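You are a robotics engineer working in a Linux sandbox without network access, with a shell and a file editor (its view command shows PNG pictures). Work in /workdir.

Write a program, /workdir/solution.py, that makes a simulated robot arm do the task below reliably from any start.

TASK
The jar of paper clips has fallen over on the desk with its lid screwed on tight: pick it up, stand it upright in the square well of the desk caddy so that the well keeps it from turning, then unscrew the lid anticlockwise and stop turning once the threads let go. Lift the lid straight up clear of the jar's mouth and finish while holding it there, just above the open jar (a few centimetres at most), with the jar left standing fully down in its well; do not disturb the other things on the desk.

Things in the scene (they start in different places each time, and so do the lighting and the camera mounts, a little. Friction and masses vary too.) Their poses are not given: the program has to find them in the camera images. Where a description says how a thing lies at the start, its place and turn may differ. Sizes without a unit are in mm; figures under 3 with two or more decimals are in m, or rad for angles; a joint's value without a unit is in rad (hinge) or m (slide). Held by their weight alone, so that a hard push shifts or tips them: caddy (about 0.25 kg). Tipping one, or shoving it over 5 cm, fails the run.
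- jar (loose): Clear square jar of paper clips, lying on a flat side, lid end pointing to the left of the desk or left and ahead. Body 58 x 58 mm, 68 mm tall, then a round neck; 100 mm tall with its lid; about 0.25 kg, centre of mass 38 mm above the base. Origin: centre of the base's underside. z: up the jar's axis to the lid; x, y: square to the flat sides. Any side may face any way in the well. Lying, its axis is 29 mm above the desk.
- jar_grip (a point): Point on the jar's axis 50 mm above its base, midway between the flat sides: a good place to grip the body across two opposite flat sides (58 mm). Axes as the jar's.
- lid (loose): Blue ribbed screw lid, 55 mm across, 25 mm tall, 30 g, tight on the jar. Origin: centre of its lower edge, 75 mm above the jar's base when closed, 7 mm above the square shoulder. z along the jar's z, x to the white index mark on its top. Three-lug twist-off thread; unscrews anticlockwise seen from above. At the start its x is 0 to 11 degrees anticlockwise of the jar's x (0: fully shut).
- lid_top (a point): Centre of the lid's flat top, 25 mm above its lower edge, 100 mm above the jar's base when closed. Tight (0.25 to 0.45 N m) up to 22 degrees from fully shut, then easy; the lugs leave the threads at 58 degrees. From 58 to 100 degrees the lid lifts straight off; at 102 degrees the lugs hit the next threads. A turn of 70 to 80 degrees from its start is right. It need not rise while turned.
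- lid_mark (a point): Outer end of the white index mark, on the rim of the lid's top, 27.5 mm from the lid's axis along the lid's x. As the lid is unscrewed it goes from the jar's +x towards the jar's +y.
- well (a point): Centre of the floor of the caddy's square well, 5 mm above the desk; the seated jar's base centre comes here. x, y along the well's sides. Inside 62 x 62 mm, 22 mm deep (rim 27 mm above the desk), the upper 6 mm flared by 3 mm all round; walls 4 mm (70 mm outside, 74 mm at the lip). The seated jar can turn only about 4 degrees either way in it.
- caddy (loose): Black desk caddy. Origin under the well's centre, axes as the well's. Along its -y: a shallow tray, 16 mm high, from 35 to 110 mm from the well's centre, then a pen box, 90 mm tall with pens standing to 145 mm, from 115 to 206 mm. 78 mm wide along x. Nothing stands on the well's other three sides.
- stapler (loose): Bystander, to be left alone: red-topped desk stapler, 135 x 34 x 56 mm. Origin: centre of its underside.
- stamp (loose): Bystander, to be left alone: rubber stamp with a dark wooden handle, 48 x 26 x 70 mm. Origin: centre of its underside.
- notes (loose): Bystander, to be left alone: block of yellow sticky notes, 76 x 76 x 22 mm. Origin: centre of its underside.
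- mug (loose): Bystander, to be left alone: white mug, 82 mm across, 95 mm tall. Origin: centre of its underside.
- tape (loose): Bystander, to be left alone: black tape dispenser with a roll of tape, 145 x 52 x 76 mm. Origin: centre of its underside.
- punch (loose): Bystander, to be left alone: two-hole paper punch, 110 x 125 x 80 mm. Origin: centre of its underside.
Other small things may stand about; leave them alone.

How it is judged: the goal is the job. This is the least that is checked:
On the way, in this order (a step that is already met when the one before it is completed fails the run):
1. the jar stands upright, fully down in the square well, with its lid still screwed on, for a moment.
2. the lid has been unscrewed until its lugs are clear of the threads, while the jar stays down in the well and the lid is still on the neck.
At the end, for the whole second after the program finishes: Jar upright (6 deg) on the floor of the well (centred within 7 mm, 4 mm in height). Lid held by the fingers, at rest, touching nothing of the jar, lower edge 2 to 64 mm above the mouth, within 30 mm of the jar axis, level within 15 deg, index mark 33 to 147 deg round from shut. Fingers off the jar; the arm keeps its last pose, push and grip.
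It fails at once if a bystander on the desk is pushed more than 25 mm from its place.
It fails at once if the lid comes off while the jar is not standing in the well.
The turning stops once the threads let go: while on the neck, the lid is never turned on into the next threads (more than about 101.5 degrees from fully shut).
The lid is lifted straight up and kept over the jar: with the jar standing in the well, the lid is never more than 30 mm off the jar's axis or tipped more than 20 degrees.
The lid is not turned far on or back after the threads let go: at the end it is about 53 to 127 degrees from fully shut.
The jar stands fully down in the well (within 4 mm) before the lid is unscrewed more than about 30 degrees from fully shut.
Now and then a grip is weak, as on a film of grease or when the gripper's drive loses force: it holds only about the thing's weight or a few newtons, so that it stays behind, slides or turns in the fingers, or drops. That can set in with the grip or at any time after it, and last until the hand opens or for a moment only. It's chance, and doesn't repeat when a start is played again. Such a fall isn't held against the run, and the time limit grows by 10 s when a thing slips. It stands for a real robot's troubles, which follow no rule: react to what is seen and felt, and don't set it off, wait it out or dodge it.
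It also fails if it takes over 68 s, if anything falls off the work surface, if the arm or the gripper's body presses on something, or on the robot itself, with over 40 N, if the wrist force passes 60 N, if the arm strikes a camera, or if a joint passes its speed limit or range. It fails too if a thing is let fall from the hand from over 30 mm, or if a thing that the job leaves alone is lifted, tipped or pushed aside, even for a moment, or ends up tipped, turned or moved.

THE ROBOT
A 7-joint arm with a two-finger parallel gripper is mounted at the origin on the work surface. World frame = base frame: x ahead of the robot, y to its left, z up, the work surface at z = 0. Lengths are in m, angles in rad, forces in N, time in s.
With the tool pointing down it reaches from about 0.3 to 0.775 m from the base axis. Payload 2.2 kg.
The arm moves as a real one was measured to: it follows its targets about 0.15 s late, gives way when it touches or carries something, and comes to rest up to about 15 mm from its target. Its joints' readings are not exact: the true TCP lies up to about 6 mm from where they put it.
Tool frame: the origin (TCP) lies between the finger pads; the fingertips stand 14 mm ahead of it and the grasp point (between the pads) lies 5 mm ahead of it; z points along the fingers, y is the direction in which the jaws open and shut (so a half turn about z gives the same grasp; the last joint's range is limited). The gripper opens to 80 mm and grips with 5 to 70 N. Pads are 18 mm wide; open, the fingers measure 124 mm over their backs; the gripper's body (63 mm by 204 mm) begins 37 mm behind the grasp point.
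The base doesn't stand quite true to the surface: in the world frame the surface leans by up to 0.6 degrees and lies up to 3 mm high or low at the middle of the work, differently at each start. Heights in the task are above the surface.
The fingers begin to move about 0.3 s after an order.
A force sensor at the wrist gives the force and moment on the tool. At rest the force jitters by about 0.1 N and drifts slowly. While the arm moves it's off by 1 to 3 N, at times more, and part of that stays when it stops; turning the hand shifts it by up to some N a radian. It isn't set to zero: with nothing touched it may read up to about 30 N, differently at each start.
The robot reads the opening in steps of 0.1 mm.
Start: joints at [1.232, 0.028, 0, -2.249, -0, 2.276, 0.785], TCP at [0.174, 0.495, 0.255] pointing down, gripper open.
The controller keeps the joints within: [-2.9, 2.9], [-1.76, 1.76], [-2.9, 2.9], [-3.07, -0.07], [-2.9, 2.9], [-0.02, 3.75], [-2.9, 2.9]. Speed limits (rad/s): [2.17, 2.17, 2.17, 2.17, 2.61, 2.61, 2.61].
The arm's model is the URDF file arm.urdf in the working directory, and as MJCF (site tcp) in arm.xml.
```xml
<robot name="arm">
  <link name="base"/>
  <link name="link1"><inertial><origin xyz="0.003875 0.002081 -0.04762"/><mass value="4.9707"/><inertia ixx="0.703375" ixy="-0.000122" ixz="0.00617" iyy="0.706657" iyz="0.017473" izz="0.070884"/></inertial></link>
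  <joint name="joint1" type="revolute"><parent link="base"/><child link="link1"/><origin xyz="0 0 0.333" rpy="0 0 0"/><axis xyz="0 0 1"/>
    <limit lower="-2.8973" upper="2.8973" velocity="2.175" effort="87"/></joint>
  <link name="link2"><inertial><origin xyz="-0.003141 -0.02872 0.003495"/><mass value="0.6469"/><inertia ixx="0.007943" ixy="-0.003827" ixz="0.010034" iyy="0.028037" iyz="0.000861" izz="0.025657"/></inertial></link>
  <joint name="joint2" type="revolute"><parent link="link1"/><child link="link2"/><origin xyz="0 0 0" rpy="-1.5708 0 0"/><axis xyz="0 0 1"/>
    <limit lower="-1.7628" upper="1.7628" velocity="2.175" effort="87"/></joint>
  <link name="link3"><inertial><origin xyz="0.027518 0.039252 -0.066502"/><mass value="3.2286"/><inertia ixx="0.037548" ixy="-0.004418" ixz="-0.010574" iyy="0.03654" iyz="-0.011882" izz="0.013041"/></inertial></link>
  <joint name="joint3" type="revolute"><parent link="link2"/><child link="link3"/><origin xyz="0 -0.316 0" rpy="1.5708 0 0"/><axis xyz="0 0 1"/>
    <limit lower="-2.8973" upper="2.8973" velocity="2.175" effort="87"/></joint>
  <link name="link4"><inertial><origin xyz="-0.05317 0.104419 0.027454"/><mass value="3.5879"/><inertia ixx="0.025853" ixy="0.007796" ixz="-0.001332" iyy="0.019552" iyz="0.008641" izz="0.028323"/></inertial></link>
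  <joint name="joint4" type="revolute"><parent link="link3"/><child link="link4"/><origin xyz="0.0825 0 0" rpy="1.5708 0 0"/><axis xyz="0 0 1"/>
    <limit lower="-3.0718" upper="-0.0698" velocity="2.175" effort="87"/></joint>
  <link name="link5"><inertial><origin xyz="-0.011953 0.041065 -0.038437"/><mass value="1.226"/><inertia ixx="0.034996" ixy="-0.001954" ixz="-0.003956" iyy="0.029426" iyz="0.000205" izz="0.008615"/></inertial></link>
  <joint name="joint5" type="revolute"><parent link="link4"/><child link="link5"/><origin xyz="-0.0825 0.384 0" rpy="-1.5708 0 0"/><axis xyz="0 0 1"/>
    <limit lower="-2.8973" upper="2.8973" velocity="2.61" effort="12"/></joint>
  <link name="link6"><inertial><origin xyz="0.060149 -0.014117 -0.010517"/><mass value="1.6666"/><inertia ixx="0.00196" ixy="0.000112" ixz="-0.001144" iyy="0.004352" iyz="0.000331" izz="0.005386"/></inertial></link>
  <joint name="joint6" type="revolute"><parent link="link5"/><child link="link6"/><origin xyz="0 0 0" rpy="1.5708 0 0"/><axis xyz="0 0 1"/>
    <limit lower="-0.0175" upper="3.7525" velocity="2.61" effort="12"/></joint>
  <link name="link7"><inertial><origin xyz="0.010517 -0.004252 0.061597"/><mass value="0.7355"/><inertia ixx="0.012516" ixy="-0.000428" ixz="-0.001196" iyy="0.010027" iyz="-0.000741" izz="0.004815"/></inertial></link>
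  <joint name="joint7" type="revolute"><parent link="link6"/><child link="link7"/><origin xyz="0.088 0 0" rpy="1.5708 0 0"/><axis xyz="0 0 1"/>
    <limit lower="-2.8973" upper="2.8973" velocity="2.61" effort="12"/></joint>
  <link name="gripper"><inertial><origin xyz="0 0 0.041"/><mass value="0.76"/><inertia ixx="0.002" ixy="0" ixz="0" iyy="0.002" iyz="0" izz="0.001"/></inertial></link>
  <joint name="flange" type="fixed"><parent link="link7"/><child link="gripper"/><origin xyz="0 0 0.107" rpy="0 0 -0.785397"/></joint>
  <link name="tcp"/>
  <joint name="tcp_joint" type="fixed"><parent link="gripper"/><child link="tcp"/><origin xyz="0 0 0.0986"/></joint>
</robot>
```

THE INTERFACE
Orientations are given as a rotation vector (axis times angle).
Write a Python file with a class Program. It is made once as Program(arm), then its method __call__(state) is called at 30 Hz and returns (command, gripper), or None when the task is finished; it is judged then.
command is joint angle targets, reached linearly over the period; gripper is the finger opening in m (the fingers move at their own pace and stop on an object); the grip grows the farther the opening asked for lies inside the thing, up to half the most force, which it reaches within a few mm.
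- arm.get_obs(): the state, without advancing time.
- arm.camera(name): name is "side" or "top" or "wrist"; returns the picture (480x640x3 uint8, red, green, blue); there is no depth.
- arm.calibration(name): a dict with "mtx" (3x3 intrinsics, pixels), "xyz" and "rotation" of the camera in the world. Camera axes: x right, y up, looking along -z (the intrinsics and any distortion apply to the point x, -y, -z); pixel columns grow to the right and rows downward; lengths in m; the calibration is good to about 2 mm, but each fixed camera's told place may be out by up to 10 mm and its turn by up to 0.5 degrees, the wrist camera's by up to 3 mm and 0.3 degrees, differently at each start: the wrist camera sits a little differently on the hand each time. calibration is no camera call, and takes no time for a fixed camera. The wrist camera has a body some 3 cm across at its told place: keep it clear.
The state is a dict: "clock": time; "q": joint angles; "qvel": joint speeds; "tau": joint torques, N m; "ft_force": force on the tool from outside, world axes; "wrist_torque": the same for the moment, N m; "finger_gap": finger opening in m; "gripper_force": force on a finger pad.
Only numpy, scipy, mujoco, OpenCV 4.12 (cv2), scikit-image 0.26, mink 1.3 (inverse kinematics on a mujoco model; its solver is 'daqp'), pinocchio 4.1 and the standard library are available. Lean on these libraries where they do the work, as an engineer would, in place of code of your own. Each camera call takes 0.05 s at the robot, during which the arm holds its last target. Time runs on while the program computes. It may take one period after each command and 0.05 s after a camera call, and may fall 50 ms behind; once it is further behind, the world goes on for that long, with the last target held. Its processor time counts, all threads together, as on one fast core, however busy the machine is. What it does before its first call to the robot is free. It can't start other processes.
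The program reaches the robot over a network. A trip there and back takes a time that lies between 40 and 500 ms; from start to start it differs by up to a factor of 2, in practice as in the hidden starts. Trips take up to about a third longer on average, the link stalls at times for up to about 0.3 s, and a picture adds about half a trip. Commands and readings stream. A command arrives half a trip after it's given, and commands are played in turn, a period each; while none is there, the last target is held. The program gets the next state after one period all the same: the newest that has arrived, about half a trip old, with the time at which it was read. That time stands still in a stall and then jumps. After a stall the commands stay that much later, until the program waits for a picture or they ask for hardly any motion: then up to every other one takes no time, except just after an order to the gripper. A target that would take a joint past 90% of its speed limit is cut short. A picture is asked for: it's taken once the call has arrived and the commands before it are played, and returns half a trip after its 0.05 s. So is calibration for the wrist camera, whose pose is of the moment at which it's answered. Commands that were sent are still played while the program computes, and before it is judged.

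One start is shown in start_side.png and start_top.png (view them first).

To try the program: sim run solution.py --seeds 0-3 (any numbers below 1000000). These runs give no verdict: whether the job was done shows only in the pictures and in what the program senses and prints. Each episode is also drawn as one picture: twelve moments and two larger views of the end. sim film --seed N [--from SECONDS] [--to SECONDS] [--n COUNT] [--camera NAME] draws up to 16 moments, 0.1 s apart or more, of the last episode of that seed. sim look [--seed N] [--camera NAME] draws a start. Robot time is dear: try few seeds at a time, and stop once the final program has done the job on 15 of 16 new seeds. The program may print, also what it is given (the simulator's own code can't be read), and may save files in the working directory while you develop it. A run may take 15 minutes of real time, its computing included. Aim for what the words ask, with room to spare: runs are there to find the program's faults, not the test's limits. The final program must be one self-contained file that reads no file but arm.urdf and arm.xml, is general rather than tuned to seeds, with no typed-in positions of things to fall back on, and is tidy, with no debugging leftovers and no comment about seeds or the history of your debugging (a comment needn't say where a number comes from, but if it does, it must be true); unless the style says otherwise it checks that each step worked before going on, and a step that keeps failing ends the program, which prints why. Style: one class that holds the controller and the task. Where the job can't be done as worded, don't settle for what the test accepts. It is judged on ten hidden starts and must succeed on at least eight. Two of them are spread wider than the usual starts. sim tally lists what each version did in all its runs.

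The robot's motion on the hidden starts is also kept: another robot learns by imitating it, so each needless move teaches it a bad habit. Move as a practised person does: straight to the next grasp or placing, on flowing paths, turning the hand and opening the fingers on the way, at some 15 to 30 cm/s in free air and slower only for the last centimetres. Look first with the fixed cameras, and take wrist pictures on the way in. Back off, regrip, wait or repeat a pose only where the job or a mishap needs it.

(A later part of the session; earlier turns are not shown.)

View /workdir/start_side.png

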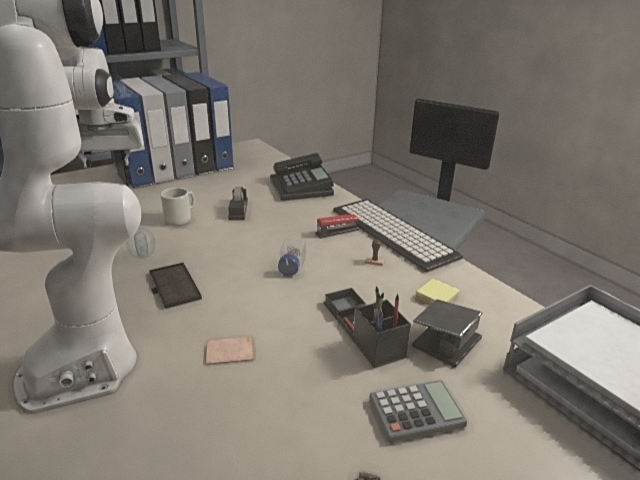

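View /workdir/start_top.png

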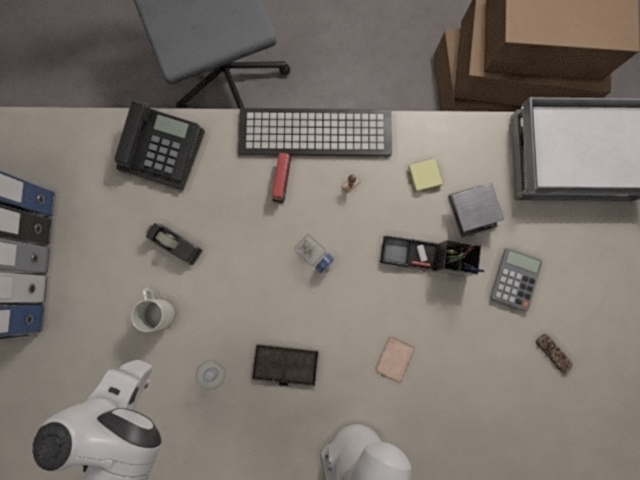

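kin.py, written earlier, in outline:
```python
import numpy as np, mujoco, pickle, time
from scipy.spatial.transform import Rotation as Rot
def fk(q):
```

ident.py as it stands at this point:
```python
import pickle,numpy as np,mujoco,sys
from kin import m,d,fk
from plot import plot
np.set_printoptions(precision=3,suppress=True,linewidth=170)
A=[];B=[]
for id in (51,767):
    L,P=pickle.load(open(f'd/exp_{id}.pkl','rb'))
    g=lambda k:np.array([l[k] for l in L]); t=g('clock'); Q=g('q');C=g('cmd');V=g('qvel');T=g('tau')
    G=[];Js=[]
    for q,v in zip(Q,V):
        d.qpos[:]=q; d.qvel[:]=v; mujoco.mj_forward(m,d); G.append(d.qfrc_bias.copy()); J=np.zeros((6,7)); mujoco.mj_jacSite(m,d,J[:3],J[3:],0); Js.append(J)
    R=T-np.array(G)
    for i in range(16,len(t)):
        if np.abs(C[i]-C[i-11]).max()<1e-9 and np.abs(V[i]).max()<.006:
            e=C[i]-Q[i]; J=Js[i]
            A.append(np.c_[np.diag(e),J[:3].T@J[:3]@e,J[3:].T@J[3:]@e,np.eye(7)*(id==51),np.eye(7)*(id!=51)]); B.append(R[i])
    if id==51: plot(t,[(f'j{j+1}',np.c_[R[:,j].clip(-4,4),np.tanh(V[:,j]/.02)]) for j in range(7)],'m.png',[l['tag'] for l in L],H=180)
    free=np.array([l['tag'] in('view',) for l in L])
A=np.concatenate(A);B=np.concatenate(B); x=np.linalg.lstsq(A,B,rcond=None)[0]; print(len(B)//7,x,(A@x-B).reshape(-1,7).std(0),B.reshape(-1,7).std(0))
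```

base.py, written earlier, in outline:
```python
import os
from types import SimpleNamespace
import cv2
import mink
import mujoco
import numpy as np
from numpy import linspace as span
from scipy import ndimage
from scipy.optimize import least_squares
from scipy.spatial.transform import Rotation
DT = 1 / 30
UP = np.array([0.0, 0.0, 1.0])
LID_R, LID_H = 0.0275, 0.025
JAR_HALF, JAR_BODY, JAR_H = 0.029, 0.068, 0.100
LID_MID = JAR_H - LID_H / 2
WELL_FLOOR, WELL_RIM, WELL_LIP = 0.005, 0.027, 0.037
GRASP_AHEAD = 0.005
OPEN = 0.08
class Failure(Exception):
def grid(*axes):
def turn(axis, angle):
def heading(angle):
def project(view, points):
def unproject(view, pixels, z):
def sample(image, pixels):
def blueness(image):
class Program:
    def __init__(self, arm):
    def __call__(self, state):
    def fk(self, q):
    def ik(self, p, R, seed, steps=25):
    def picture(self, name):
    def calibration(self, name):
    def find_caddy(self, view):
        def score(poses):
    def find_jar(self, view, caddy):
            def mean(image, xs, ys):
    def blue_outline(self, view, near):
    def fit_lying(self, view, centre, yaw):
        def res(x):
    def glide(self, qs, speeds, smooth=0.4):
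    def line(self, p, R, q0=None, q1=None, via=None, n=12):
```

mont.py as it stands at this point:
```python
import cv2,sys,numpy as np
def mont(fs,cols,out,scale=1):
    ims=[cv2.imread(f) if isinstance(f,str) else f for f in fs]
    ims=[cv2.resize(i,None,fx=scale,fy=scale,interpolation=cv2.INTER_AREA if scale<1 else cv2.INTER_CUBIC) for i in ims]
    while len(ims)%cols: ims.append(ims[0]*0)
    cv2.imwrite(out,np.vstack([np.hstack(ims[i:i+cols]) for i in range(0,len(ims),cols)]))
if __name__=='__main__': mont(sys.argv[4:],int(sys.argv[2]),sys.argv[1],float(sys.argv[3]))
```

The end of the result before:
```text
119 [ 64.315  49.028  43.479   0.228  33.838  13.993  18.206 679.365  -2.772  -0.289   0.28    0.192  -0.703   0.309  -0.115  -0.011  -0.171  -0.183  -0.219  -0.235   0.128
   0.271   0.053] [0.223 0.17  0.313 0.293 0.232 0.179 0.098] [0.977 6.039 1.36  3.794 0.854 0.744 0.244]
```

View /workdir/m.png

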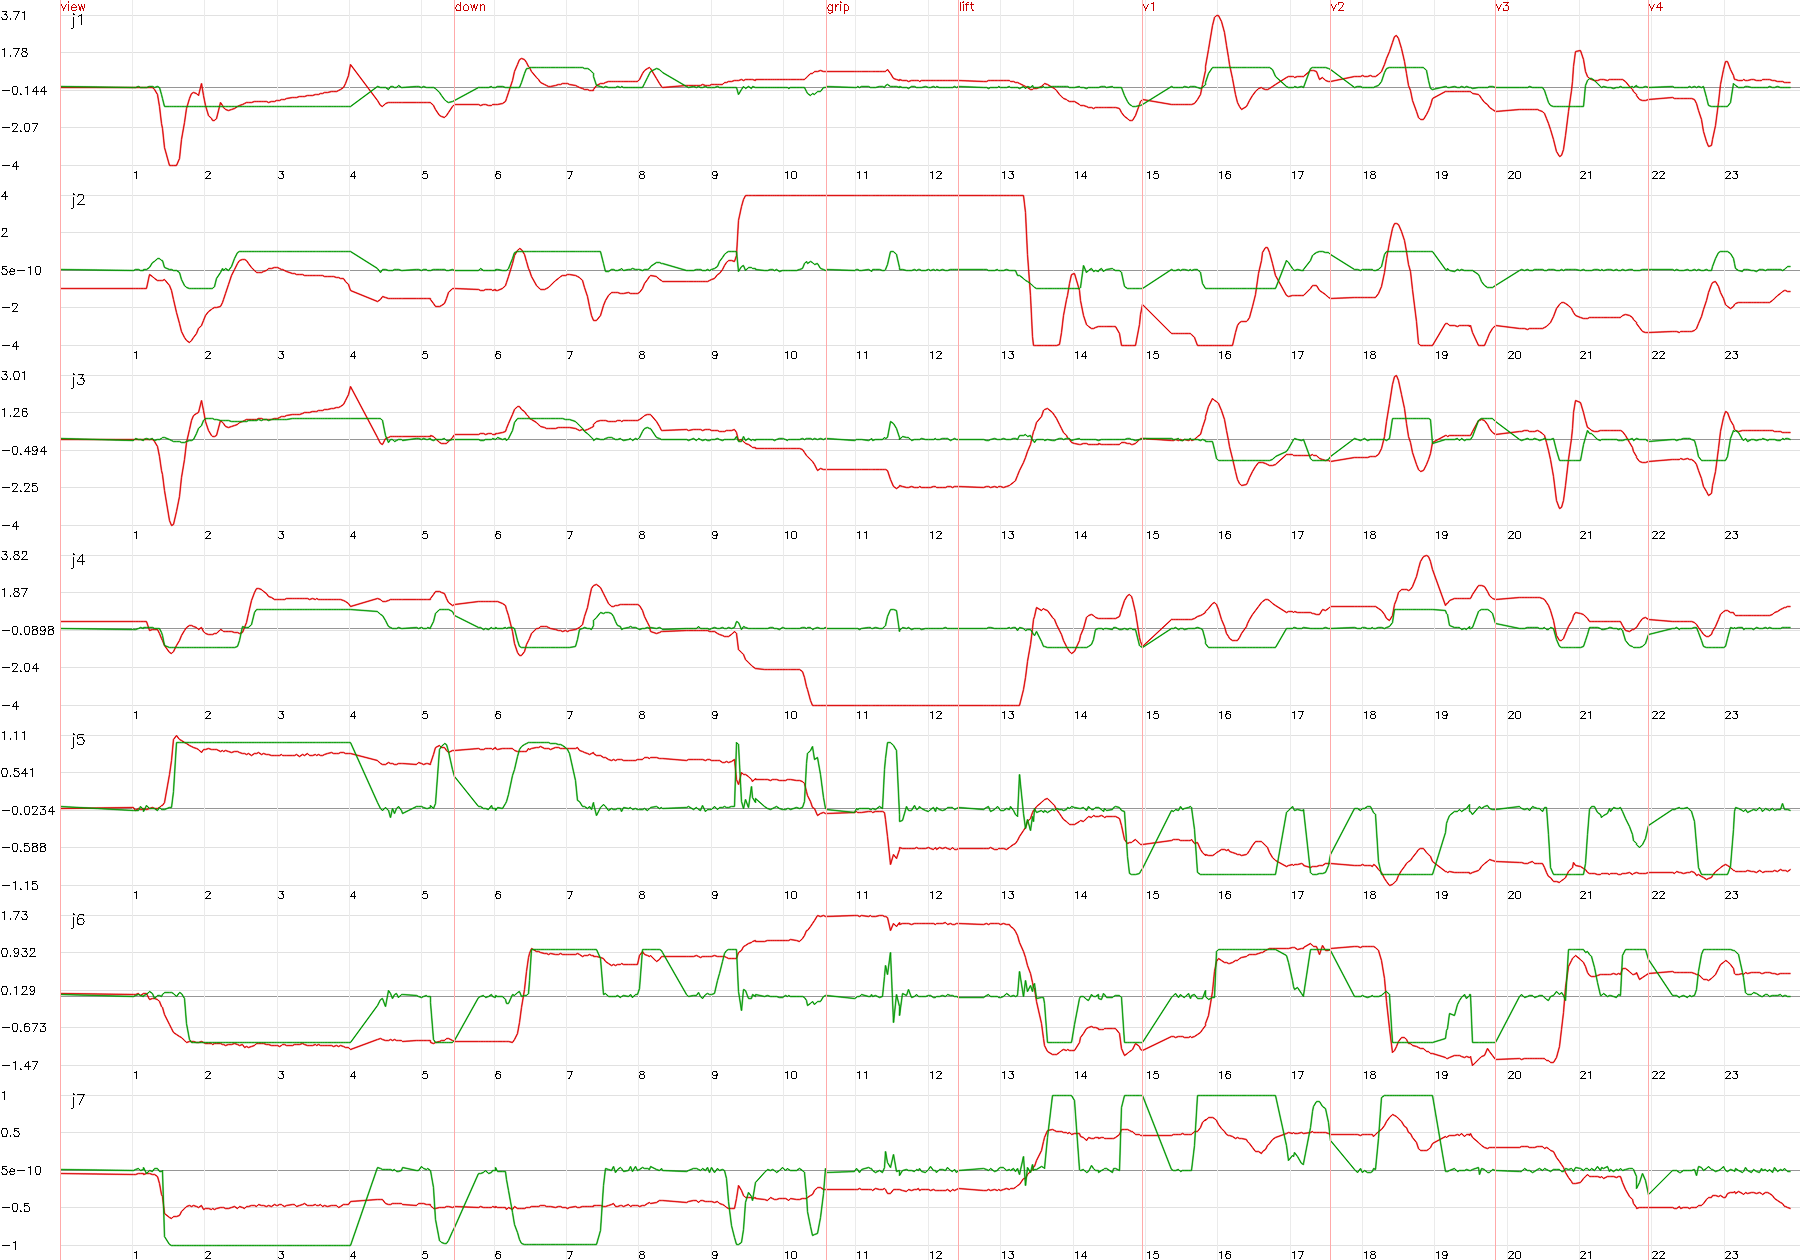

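```bash
cd /workdir; cat > ident.py <<'E'
import pickle,numpy as np,mujoco,sys
from kin import m,d,fk
np.set_printoptions(precision=3,suppress=True,linewidth=170)
A=[];B=[]; ids=sys.argv[1:]
for k,id in enumerate(ids):
    L,P=pickle.load(open(f'd/exp_{id}.pkl','rb'))
    g=lambda k:np.array([l[k] for l in L]); t=g('clock'); Q=g('q');C=g('cmd');V=g('qvel');T=g('tau')
    G=[];Js=[];J2=[];Ms=[]
    acc=np.gradient(V,axis=0)/np.maximum(np.gradient(t),.02)[:,None]
    for q,v,a in zip(Q,V,acc):
        d.qpos[:]=q; d.qvel[:]=v; mujoco.mj_forward(m,d); G.append(d.qfrc_bias.copy()); J=np.zeros((6,7)); mujoco.mj_jacSite(m,d,J[:3],J[3:],0); Js.append(J)
        J=np.zeros((6,7)); mujoco.mj_jacBody(m,d,J[:3],J[3:],8); J2.append(J); r=np.zeros(7); mujoco.mj_mulM(m,d,r,a); Ms.append(r)
    R=T-np.array(G)
    for i in range(1,len(t)):
        if np.abs(C[i]-C[max(0,i-14)]).max()<1e-9 and np.abs(V[i]).max()<.004:
            e=C[i]-Q[i]; J=Js[i]; F=J2[i]
            ex=np.zeros((7,2*len(ids))); ex[:,2*k]=J[2]*9.81; ex[:,2*k+1]=F[2]*9.81
            A.append(np.c_[np.diag(e),J[:3].T@J[:3]@e,J[3:].T@J[3:]@e,F[:3].T@F[:3]@e,ex]); B.append(R[i])
    free=np.array([l['tag'] in('view','v1','v2','v3','v4') for l in L]); held=np.array([l['tag'][1:].isdigit() for l in L])
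    X=[];Y=[]
    for i in np.where(free)[0]:
        mv=np.abs(V[i])>.05
        X.append(np.c_[np.diag(np.sign(V[i])),Js[i][2]*9.81,Js[i][2]*9.81*held[i]][mv]); Y.append((R[i]-Ms[i])[mv])
    X=np.concatenate(X);Y=np.concatenate(Y); x=np.linalg.lstsq(X,Y,rcond=None)[0]; print('fric',x,(X@x-Y).std())
A=np.concatenate(A);B=np.concatenate(B); x=np.linalg.lstsq(A,B,rcond=None)[0]; print(len(B)//7,x,(A@x-B).reshape(-1,7).std(0),B.reshape(-1,7).std(0))
E
python ident.py 51 767
```

```text
fric [0.762 0.725 0.762 1.014 0.743 0.953 0.477 0.215 0.309] 0.36774115874692226
fric [0.756 0.903 0.732 0.968 0.726 0.947 0.454 0.308 0.188] 0.22836289409027935
96 [ 39.424  29.695  49.716  21.232  35.496  23.898  15.696  70.688  13.127 680.26   -0.156   0.134  -0.018   0.03 ] [0.122 0.059 0.078 0.05  0.044 0.058 0.058] [0.98  6.132 1.454 4.045 0.855 0.706 0.216]
```

```bash
cd /workdir; cat > fit.py <<'E'
from base import *
import pickle,time
from mont import mont
np.set_printoptions(precision=2,suppress=True,linewidth=170)
def ring(radius, z, half=0.0, n=32):
    a=(np.arange(n)+.5)*2*np.pi/n; c=np.c_[np.cos(a),np.sin(a)]
    return np.c_[radius*c+half*np.sign(c),np.full(n,z)]
def jar_parts(rc=.004,b=.002,z1=.063,rn=.024,zn=.070,rl=.0270,rl2=.0275,zl=.075,zt=.1):
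    body=np.r_[ring(rc-b,0,JAR_HALF-rc,16),ring(rc,b,JAR_HALF-rc,16),ring(rc,z1,JAR_HALF-rc,16),ring(rn,zn)]
    lid=np.r_[ring(rl,zl),ring(rl2,zl+.003),ring(rl2,zt-.003),ring(rl,zt)]
    return [body,lid]
def box(x,y,z): return grid(x,y,z)
def caddy_parts(py=.039,pz=.005,px=.039):
    return [box([-px,px],[-.206,py],[0,pz]),box([-.035,.035],[-.035,.035],[0,.021]),np.r_[box([-.035,.035],[-.035,.035],[.021]),box([-.037,.037],[-.037,.037],[.027])],box([-px,px],[-.11,-.035],[0,.016]),box([-px,px],[-.206,-.115],[0,.09])]
def inside(hull,px,margin):
    e=np.roll(hull,-1,0)-hull; n=np.c_[e[:,1],-e[:,0]]/(np.linalg.norm(e,axis=1)[:,None]+1e-9)
    return (px@n.T-(hull*n).sum(1)<margin).all(1)
def outline(view,parts,p,R,hidden=(),step=8,own=False):
    hulls=[];out=[]
    for part in parts:
        P=p+part@R.T; px=project(view,P); idx=cv2.convexHull(px.astype(np.float32),returnPoints=False)[:,0]
        idx=np.r_[idx,idx[0]]; e=np.diff(px[idx],axis=0); l=np.linalg.norm(e,axis=1)+1e-9; s=np.r_[0,np.cumsum(l)]
        at=np.arange(step/2,s[-1],step); k=np.searchsorted(s,at)-1; lam=((at-s[k])/l[k])[:,None]
        depth=(view.p-P[idx])@view.R[:,2]; lam=lam*depth[k,None]/(lam*depth[k,None]+(1-lam)*depth[k+1,None])
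        hulls.append(px[idx[:-1]]); out.append((part[idx[k]]*(1-lam)+part[idx[k+1]]*lam,np.c_[e[k,1],-e[k,0]]/l[k,None]))
    res=[]
    for i,(X,n) in enumerate(out):
        px=project(view,p+X@R.T); ok=(px>3).all(1)&(px<[636,476]).all(1)
        for j,h in enumerate(hulls):
            if j!=i and not(own and i==len(out)-1): ok&=~inside(h,px,-1.0 if not own else 3)
        for h in hidden: ok&=~inside(h,px,2)
        res.append((X[ok],n[ok],np.full(ok.sum(),i)))
    return [np.concatenate(r) for r in zip(*res)]
def prep(view):
    f=np.log(view.image.astype(np.float32)+15)
    ch=np.stack([f.mean(2),3*(f[...,2]-f[...,0])],-1)
    view.ch=cv2.GaussianBlur(ch,(0,0),1.1)
def profiles(view,px,n,w):
    o=np.arange(-w-1,w+2); t=np.c_[-n[:,1],n[:,0]]
    pr=sum(cv2.remap(view.ch,(px[:,None]+o[:,None]*n[:,None]+k*t[:,None]).astype(np.float32),None,cv2.INTER_LINEAR,borderMode=cv2.BORDER_REPLICATE) for k in (-2.5,0,2.5))/3
    return (pr[:,2:]-pr[:,:-2])/2,o[1:-1]
def jar_resp(g,part):
    body=np.hypot(g[...,0],np.minimum(g[...,1],0))
    return np.where(part[:,None]==1,np.maximum(-g[...,1],0)/.15,body/.012)
def caddy_resp(g,part): return np.maximum(g[...,0],0)/.04
def fit(view,parts,resp,p,R,sig,pivot,hidden=(),own=False,ws=(24,16,12,8,5,4,3,3)):
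    x=np.zeros(6); sig=np.array(sig)
    def pose(x):
        Rn=R@Rotation.from_rotvec(x[3:]).as_matrix(); return p+R@(pivot+x[:3])-Rn@pivot,Rn
    for w in ws:
        pp,RR=pose(x); X,n,part=outline(view,parts,pp,RR,hidden,own=own)
        if len(X)<10: return pp,RR,0,None
        px=project(view,pp+X@RR.T); g,o=profiles(view,px,n,w); r=resp(g,part)
        peak=np.zeros(r.shape,bool); peak[:,1:-1]=(r[:,1:-1]>=r[:,:-2])&(r[:,1:-1]>r[:,2:])
        s=peak*r**2/(1+r**2); k=(s*np.exp(-.5*(o/w)**2)).argmax(1).clip(1,len(o)-2); i=np.arange(len(k))
        a,b,c=r[i,k-1],r[i,k],r[i,k+1]; d=o[k]+np.clip(.5*(a-c)/(a-2*b+c-1e-9),-.5,.5); wt=s[i,k]
        J=np.stack([((project(view,(lambda P:P[0]+X@P[1].T)(pose(x+e)))-px)*n).sum(1)/1e-5 for e in 1e-5*np.eye(6)],1)
        dx=np.zeros(6)
        for it in range(4):
            W=wt/(1+((J@dx-d)/(w/(2+it)))**2)/4
            dx=np.linalg.solve(J.T@(W[:,None]*J)+np.diag(sig**-2.),J.T@(W*d)-x/sig**2)
        x=x+dx
    e=J@dx-d; good=wt*np.exp(-.5*(e/1.2)**2)
    return *pose(x),good.mean(),(px,n,d,good,part,e,wt)
def draw(im,dbg,col=(0,255,0)):
    px,n,d,good=dbg[:4]
    for a,g in zip(px,good): cv2.circle(im,tuple((a*16).astype(int)),20,col if g>.3 else (0,0,255),-1,cv2.LINE_AA,4)
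def load(id):
    L,P=pickle.load(open(f'd/exp_{id}.pkl','rb')); V=[SimpleNamespace(**p) for p in P]
    for v in V: prep(v)
    return L,V
Program.run=lambda s:None
PR=Program(None)
def lying(c,a):
    R=np.c_[UP,np.cross(heading(a),UP),heading(a)]; return c-LID_MID*heading(a),R
PIV=np.array([0,0,LID_MID])
if __name__=='__main__':
  for id,c,a,cad in ((51,[.5497,.0603,.029],5.131,(.445,-.0785,-.064)),(767,[.3867,.2956,.029],2.932,(.4615,-.0085,.1396))):
    L,V=load(id); ims=[]; p,R=lying(np.array(c),a)
    for i in range(2,12):
        v=V[i]; gp,gR=PR.fk(v.st['q']); t=time.time()
        if i>5: p,R=gp+gR@hp,gR@hR
        sig=[.003,.02,.02,.1,.01,.01] if i<6 else [.01,.01,.01,.2,.3,.1]
        for rep in range(3): p,R,s,dbg=fit(v,jar_parts(),jar_resp,p,R,sig,PIV,own=True,ws=(40,30,24,16,12,8,5,4,3,3))
        hp,hR=gR.T@(p-gp),gR.T@R
        print(i,v.tag,round(s,2),'lid',1e3*(p+R@PIV),'axis',R[:,2],'inhand',1e3*(hp+hR@PIV),np.degrees(Rotation.from_matrix(hR@np.diag([1,-1,-1])).as_euler('YXZ')),round(time.time()-t,3),np.abs(v.st['qvel']).max().round(3))
        im=v.image[...,::-1].copy(); draw(im,dbg)
        if i>=8:
            hid=[cv2.convexHull(project(v,p+X@R.T).astype(np.float32))[:,0] for X in (jar_parts()[1],box([-.015,.015],[-.018,.018],[.01,.045]))]
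            cp,cR,s,dbg=fit(v,caddy_parts(),caddy_resp,np.r_[cad[:2],0],turn(UP,cad[2]),[.02,.02,.003,.005,.005,.05],np.zeros(3),hid,ws=(40,30,24,16,12,8,5,4,3,3))
            print('    caddy',round(s,2),1e3*cp,np.degrees(Rotation.from_matrix(cR).as_rotvec())); draw(im,dbg,(255,255,0))
        if i not in(2,5,6,4): ims.append(im)
    mont(ims,3,f'm_{id}.png')
E
python fit.py; python mont.py m.png 1 1 m_51.png m_767.png
```

View /workdir/m.png

```text
2 view 0.59 lid [546.08  57.23  26.46] axis [ 0.47 -0.88  0.01] inhand [-12.62  -0.18 105.34] [46.33  4.82 -1.59] 0.028 0.074
3 view 0.61 lid [542.9   53.85  26.17] axis [ 0.46 -0.89  0.02] inhand [-25.09  -7.84 106.63] [44.35  3.17 -0.98] 0.026 0.001
4 down 0.71 lid [540.33  60.66  26.85] axis [ 0.46 -0.89  0.01] inhand [ 3.82 -2.45 -9.8 ] [43.92 -0.27 -0.82] 0.033 0.002
5 down 0.66 lid [539.81  60.77  26.31] axis [ 0.46 -0.89  0.01] inhand [  8.84  -1.62 -14.45] [43.7  -0.16 -0.04] 0.031 0.001
6 grip 0.66 lid [543.92  64.13  26.51] axis [ 0.51 -0.86  0.02] inhand [  9.57  -0.03 -14.06] [43.19  3.47 -1.08] 0.031 0.0
7 lift 0.57 lid [539.97  63.8  111.22] axis [ 0.48 -0.84  0.26] inhand [ 10.13   0.24 -12.6 ] [29.5   2.63  0.33] 0.032 0.002
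8 v1 0.62 lid [451.4   12.67 221.76] axis [ 0.01 -0.39  0.92] inhand [  9.39   0.81 -11.67] [33.68  2.36 -1.38] 0.032 0.001
    caddy 0.7 [448.41 -78.67   0.22] [-0.   -0.   -2.87]
9 v2 0.45 lid [451.07  19.12 156.95] axis [0.02 0.19 0.98] inhand [  9.19  -0.26 -15.38] [34.34  0.76 -0.73] 0.033 0.0
    caddy 0.66 [447.51 -76.94   0.35] [ 0.02 -0.03 -2.59]
10 v3 0.56 lid [449.31 -32.31 143.36] axis [0.05 0.09 0.99] inhand [  7.97   1.08 -11.44] [40.2   3.04 -1.03] 0.034 0.001
    caddy 0.71 [445.82 -77.27  -0.06] [ 0.03 -0.   -2.46]
11 v4 0.58 lid [445.06 -64.13 131.33] axis [0.05 0.09 0.99] inhand [  8.     1.04 -11.76] [39.8   2.91 -1.27] 0.033 0.001
    caddy 0.78 [444.68 -74.75  -0.54] [ 0.05 -0.01 -2.43]
2 view 0.62 lid [399.53 305.59  34.8 ] axis [-0.98  0.2  -0.02] inhand [ -6.71 -18.52 107.9 ] [46.33  0.33  1.8 ] 0.027 0.271
3 view 0.61 lid [390.93 306.5   30.37] axis [-0.98  0.19  0.  ] inhand [-17.44 -11.4  105.99] [44.75  0.87 -0.43] 0.026 0.001
4 down 0.67 lid [391.64 305.5   30.75] axis [-0.98  0.2   0.01] inhand [-5.45  0.96 -5.23] [44.32  0.88 -1.33] 0.033 0.001
5 down 0.66 lid [393.65 305.58  30.63] axis [-0.98  0.21  0.01] inhand [  9.07  -0.18 -15.38] [44.4   0.59 -1.4 ] 0.032 0.001
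6 grip 0.67 lid [395.04 297.19  30.49] axis [-0.99  0.12  0.01] inhand [ 10.53  -1.31 -14.46] [44.25  6.37 -1.53] 0.031 0.001
7 lift 0.62 lid [398.48 305.22 123.94] axis [-0.98  0.11  0.15] inhand [ 10.05  -0.09 -12.99] [36.5   5.25 -2.  ] 0.032 0.002
8 v1 0.55 lid [445.81  82.37 225.76] axis [ 0.17 -0.46  0.87] inhand [  8.97  -0.42 -13.67] [39.68  5.5  -0.62] 0.032 0.001
    caddy 0.4 [477.69   2.95   0.28] [-0.01  0.    8.32]
9 v2 0.54 lid [445.61  86.85 159.39] axis [0.09 0.05 1.  ] inhand [  8.85  -0.39 -14.33] [42.76  5.52 -0.67] 0.031 0.002
    caddy 0.55 [476.69  -5.5    5.89] [-0.01 -0.05  8.34]
10 v3 0.52 lid [454.67  39.98 145.58] axis [0.09 0.05 0.99] inhand [  9.05  -0.13 -14.02] [43.02  5.56 -1.78] 0.031 0.001
    caddy 0.65 [474.84  -5.58   5.71] [-0.01 -0.01  8.49]
11 v4 0.52 lid [457.51   7.56 130.7 ] axis [0.09 0.05 0.99] inhand [  8.92  -0.24 -14.08] [43.05  5.51 -1.43] 0.031 0.001
    caddy 0.65 [472.65  -3.61   2.59] [0.01 0.03 8.66]
```

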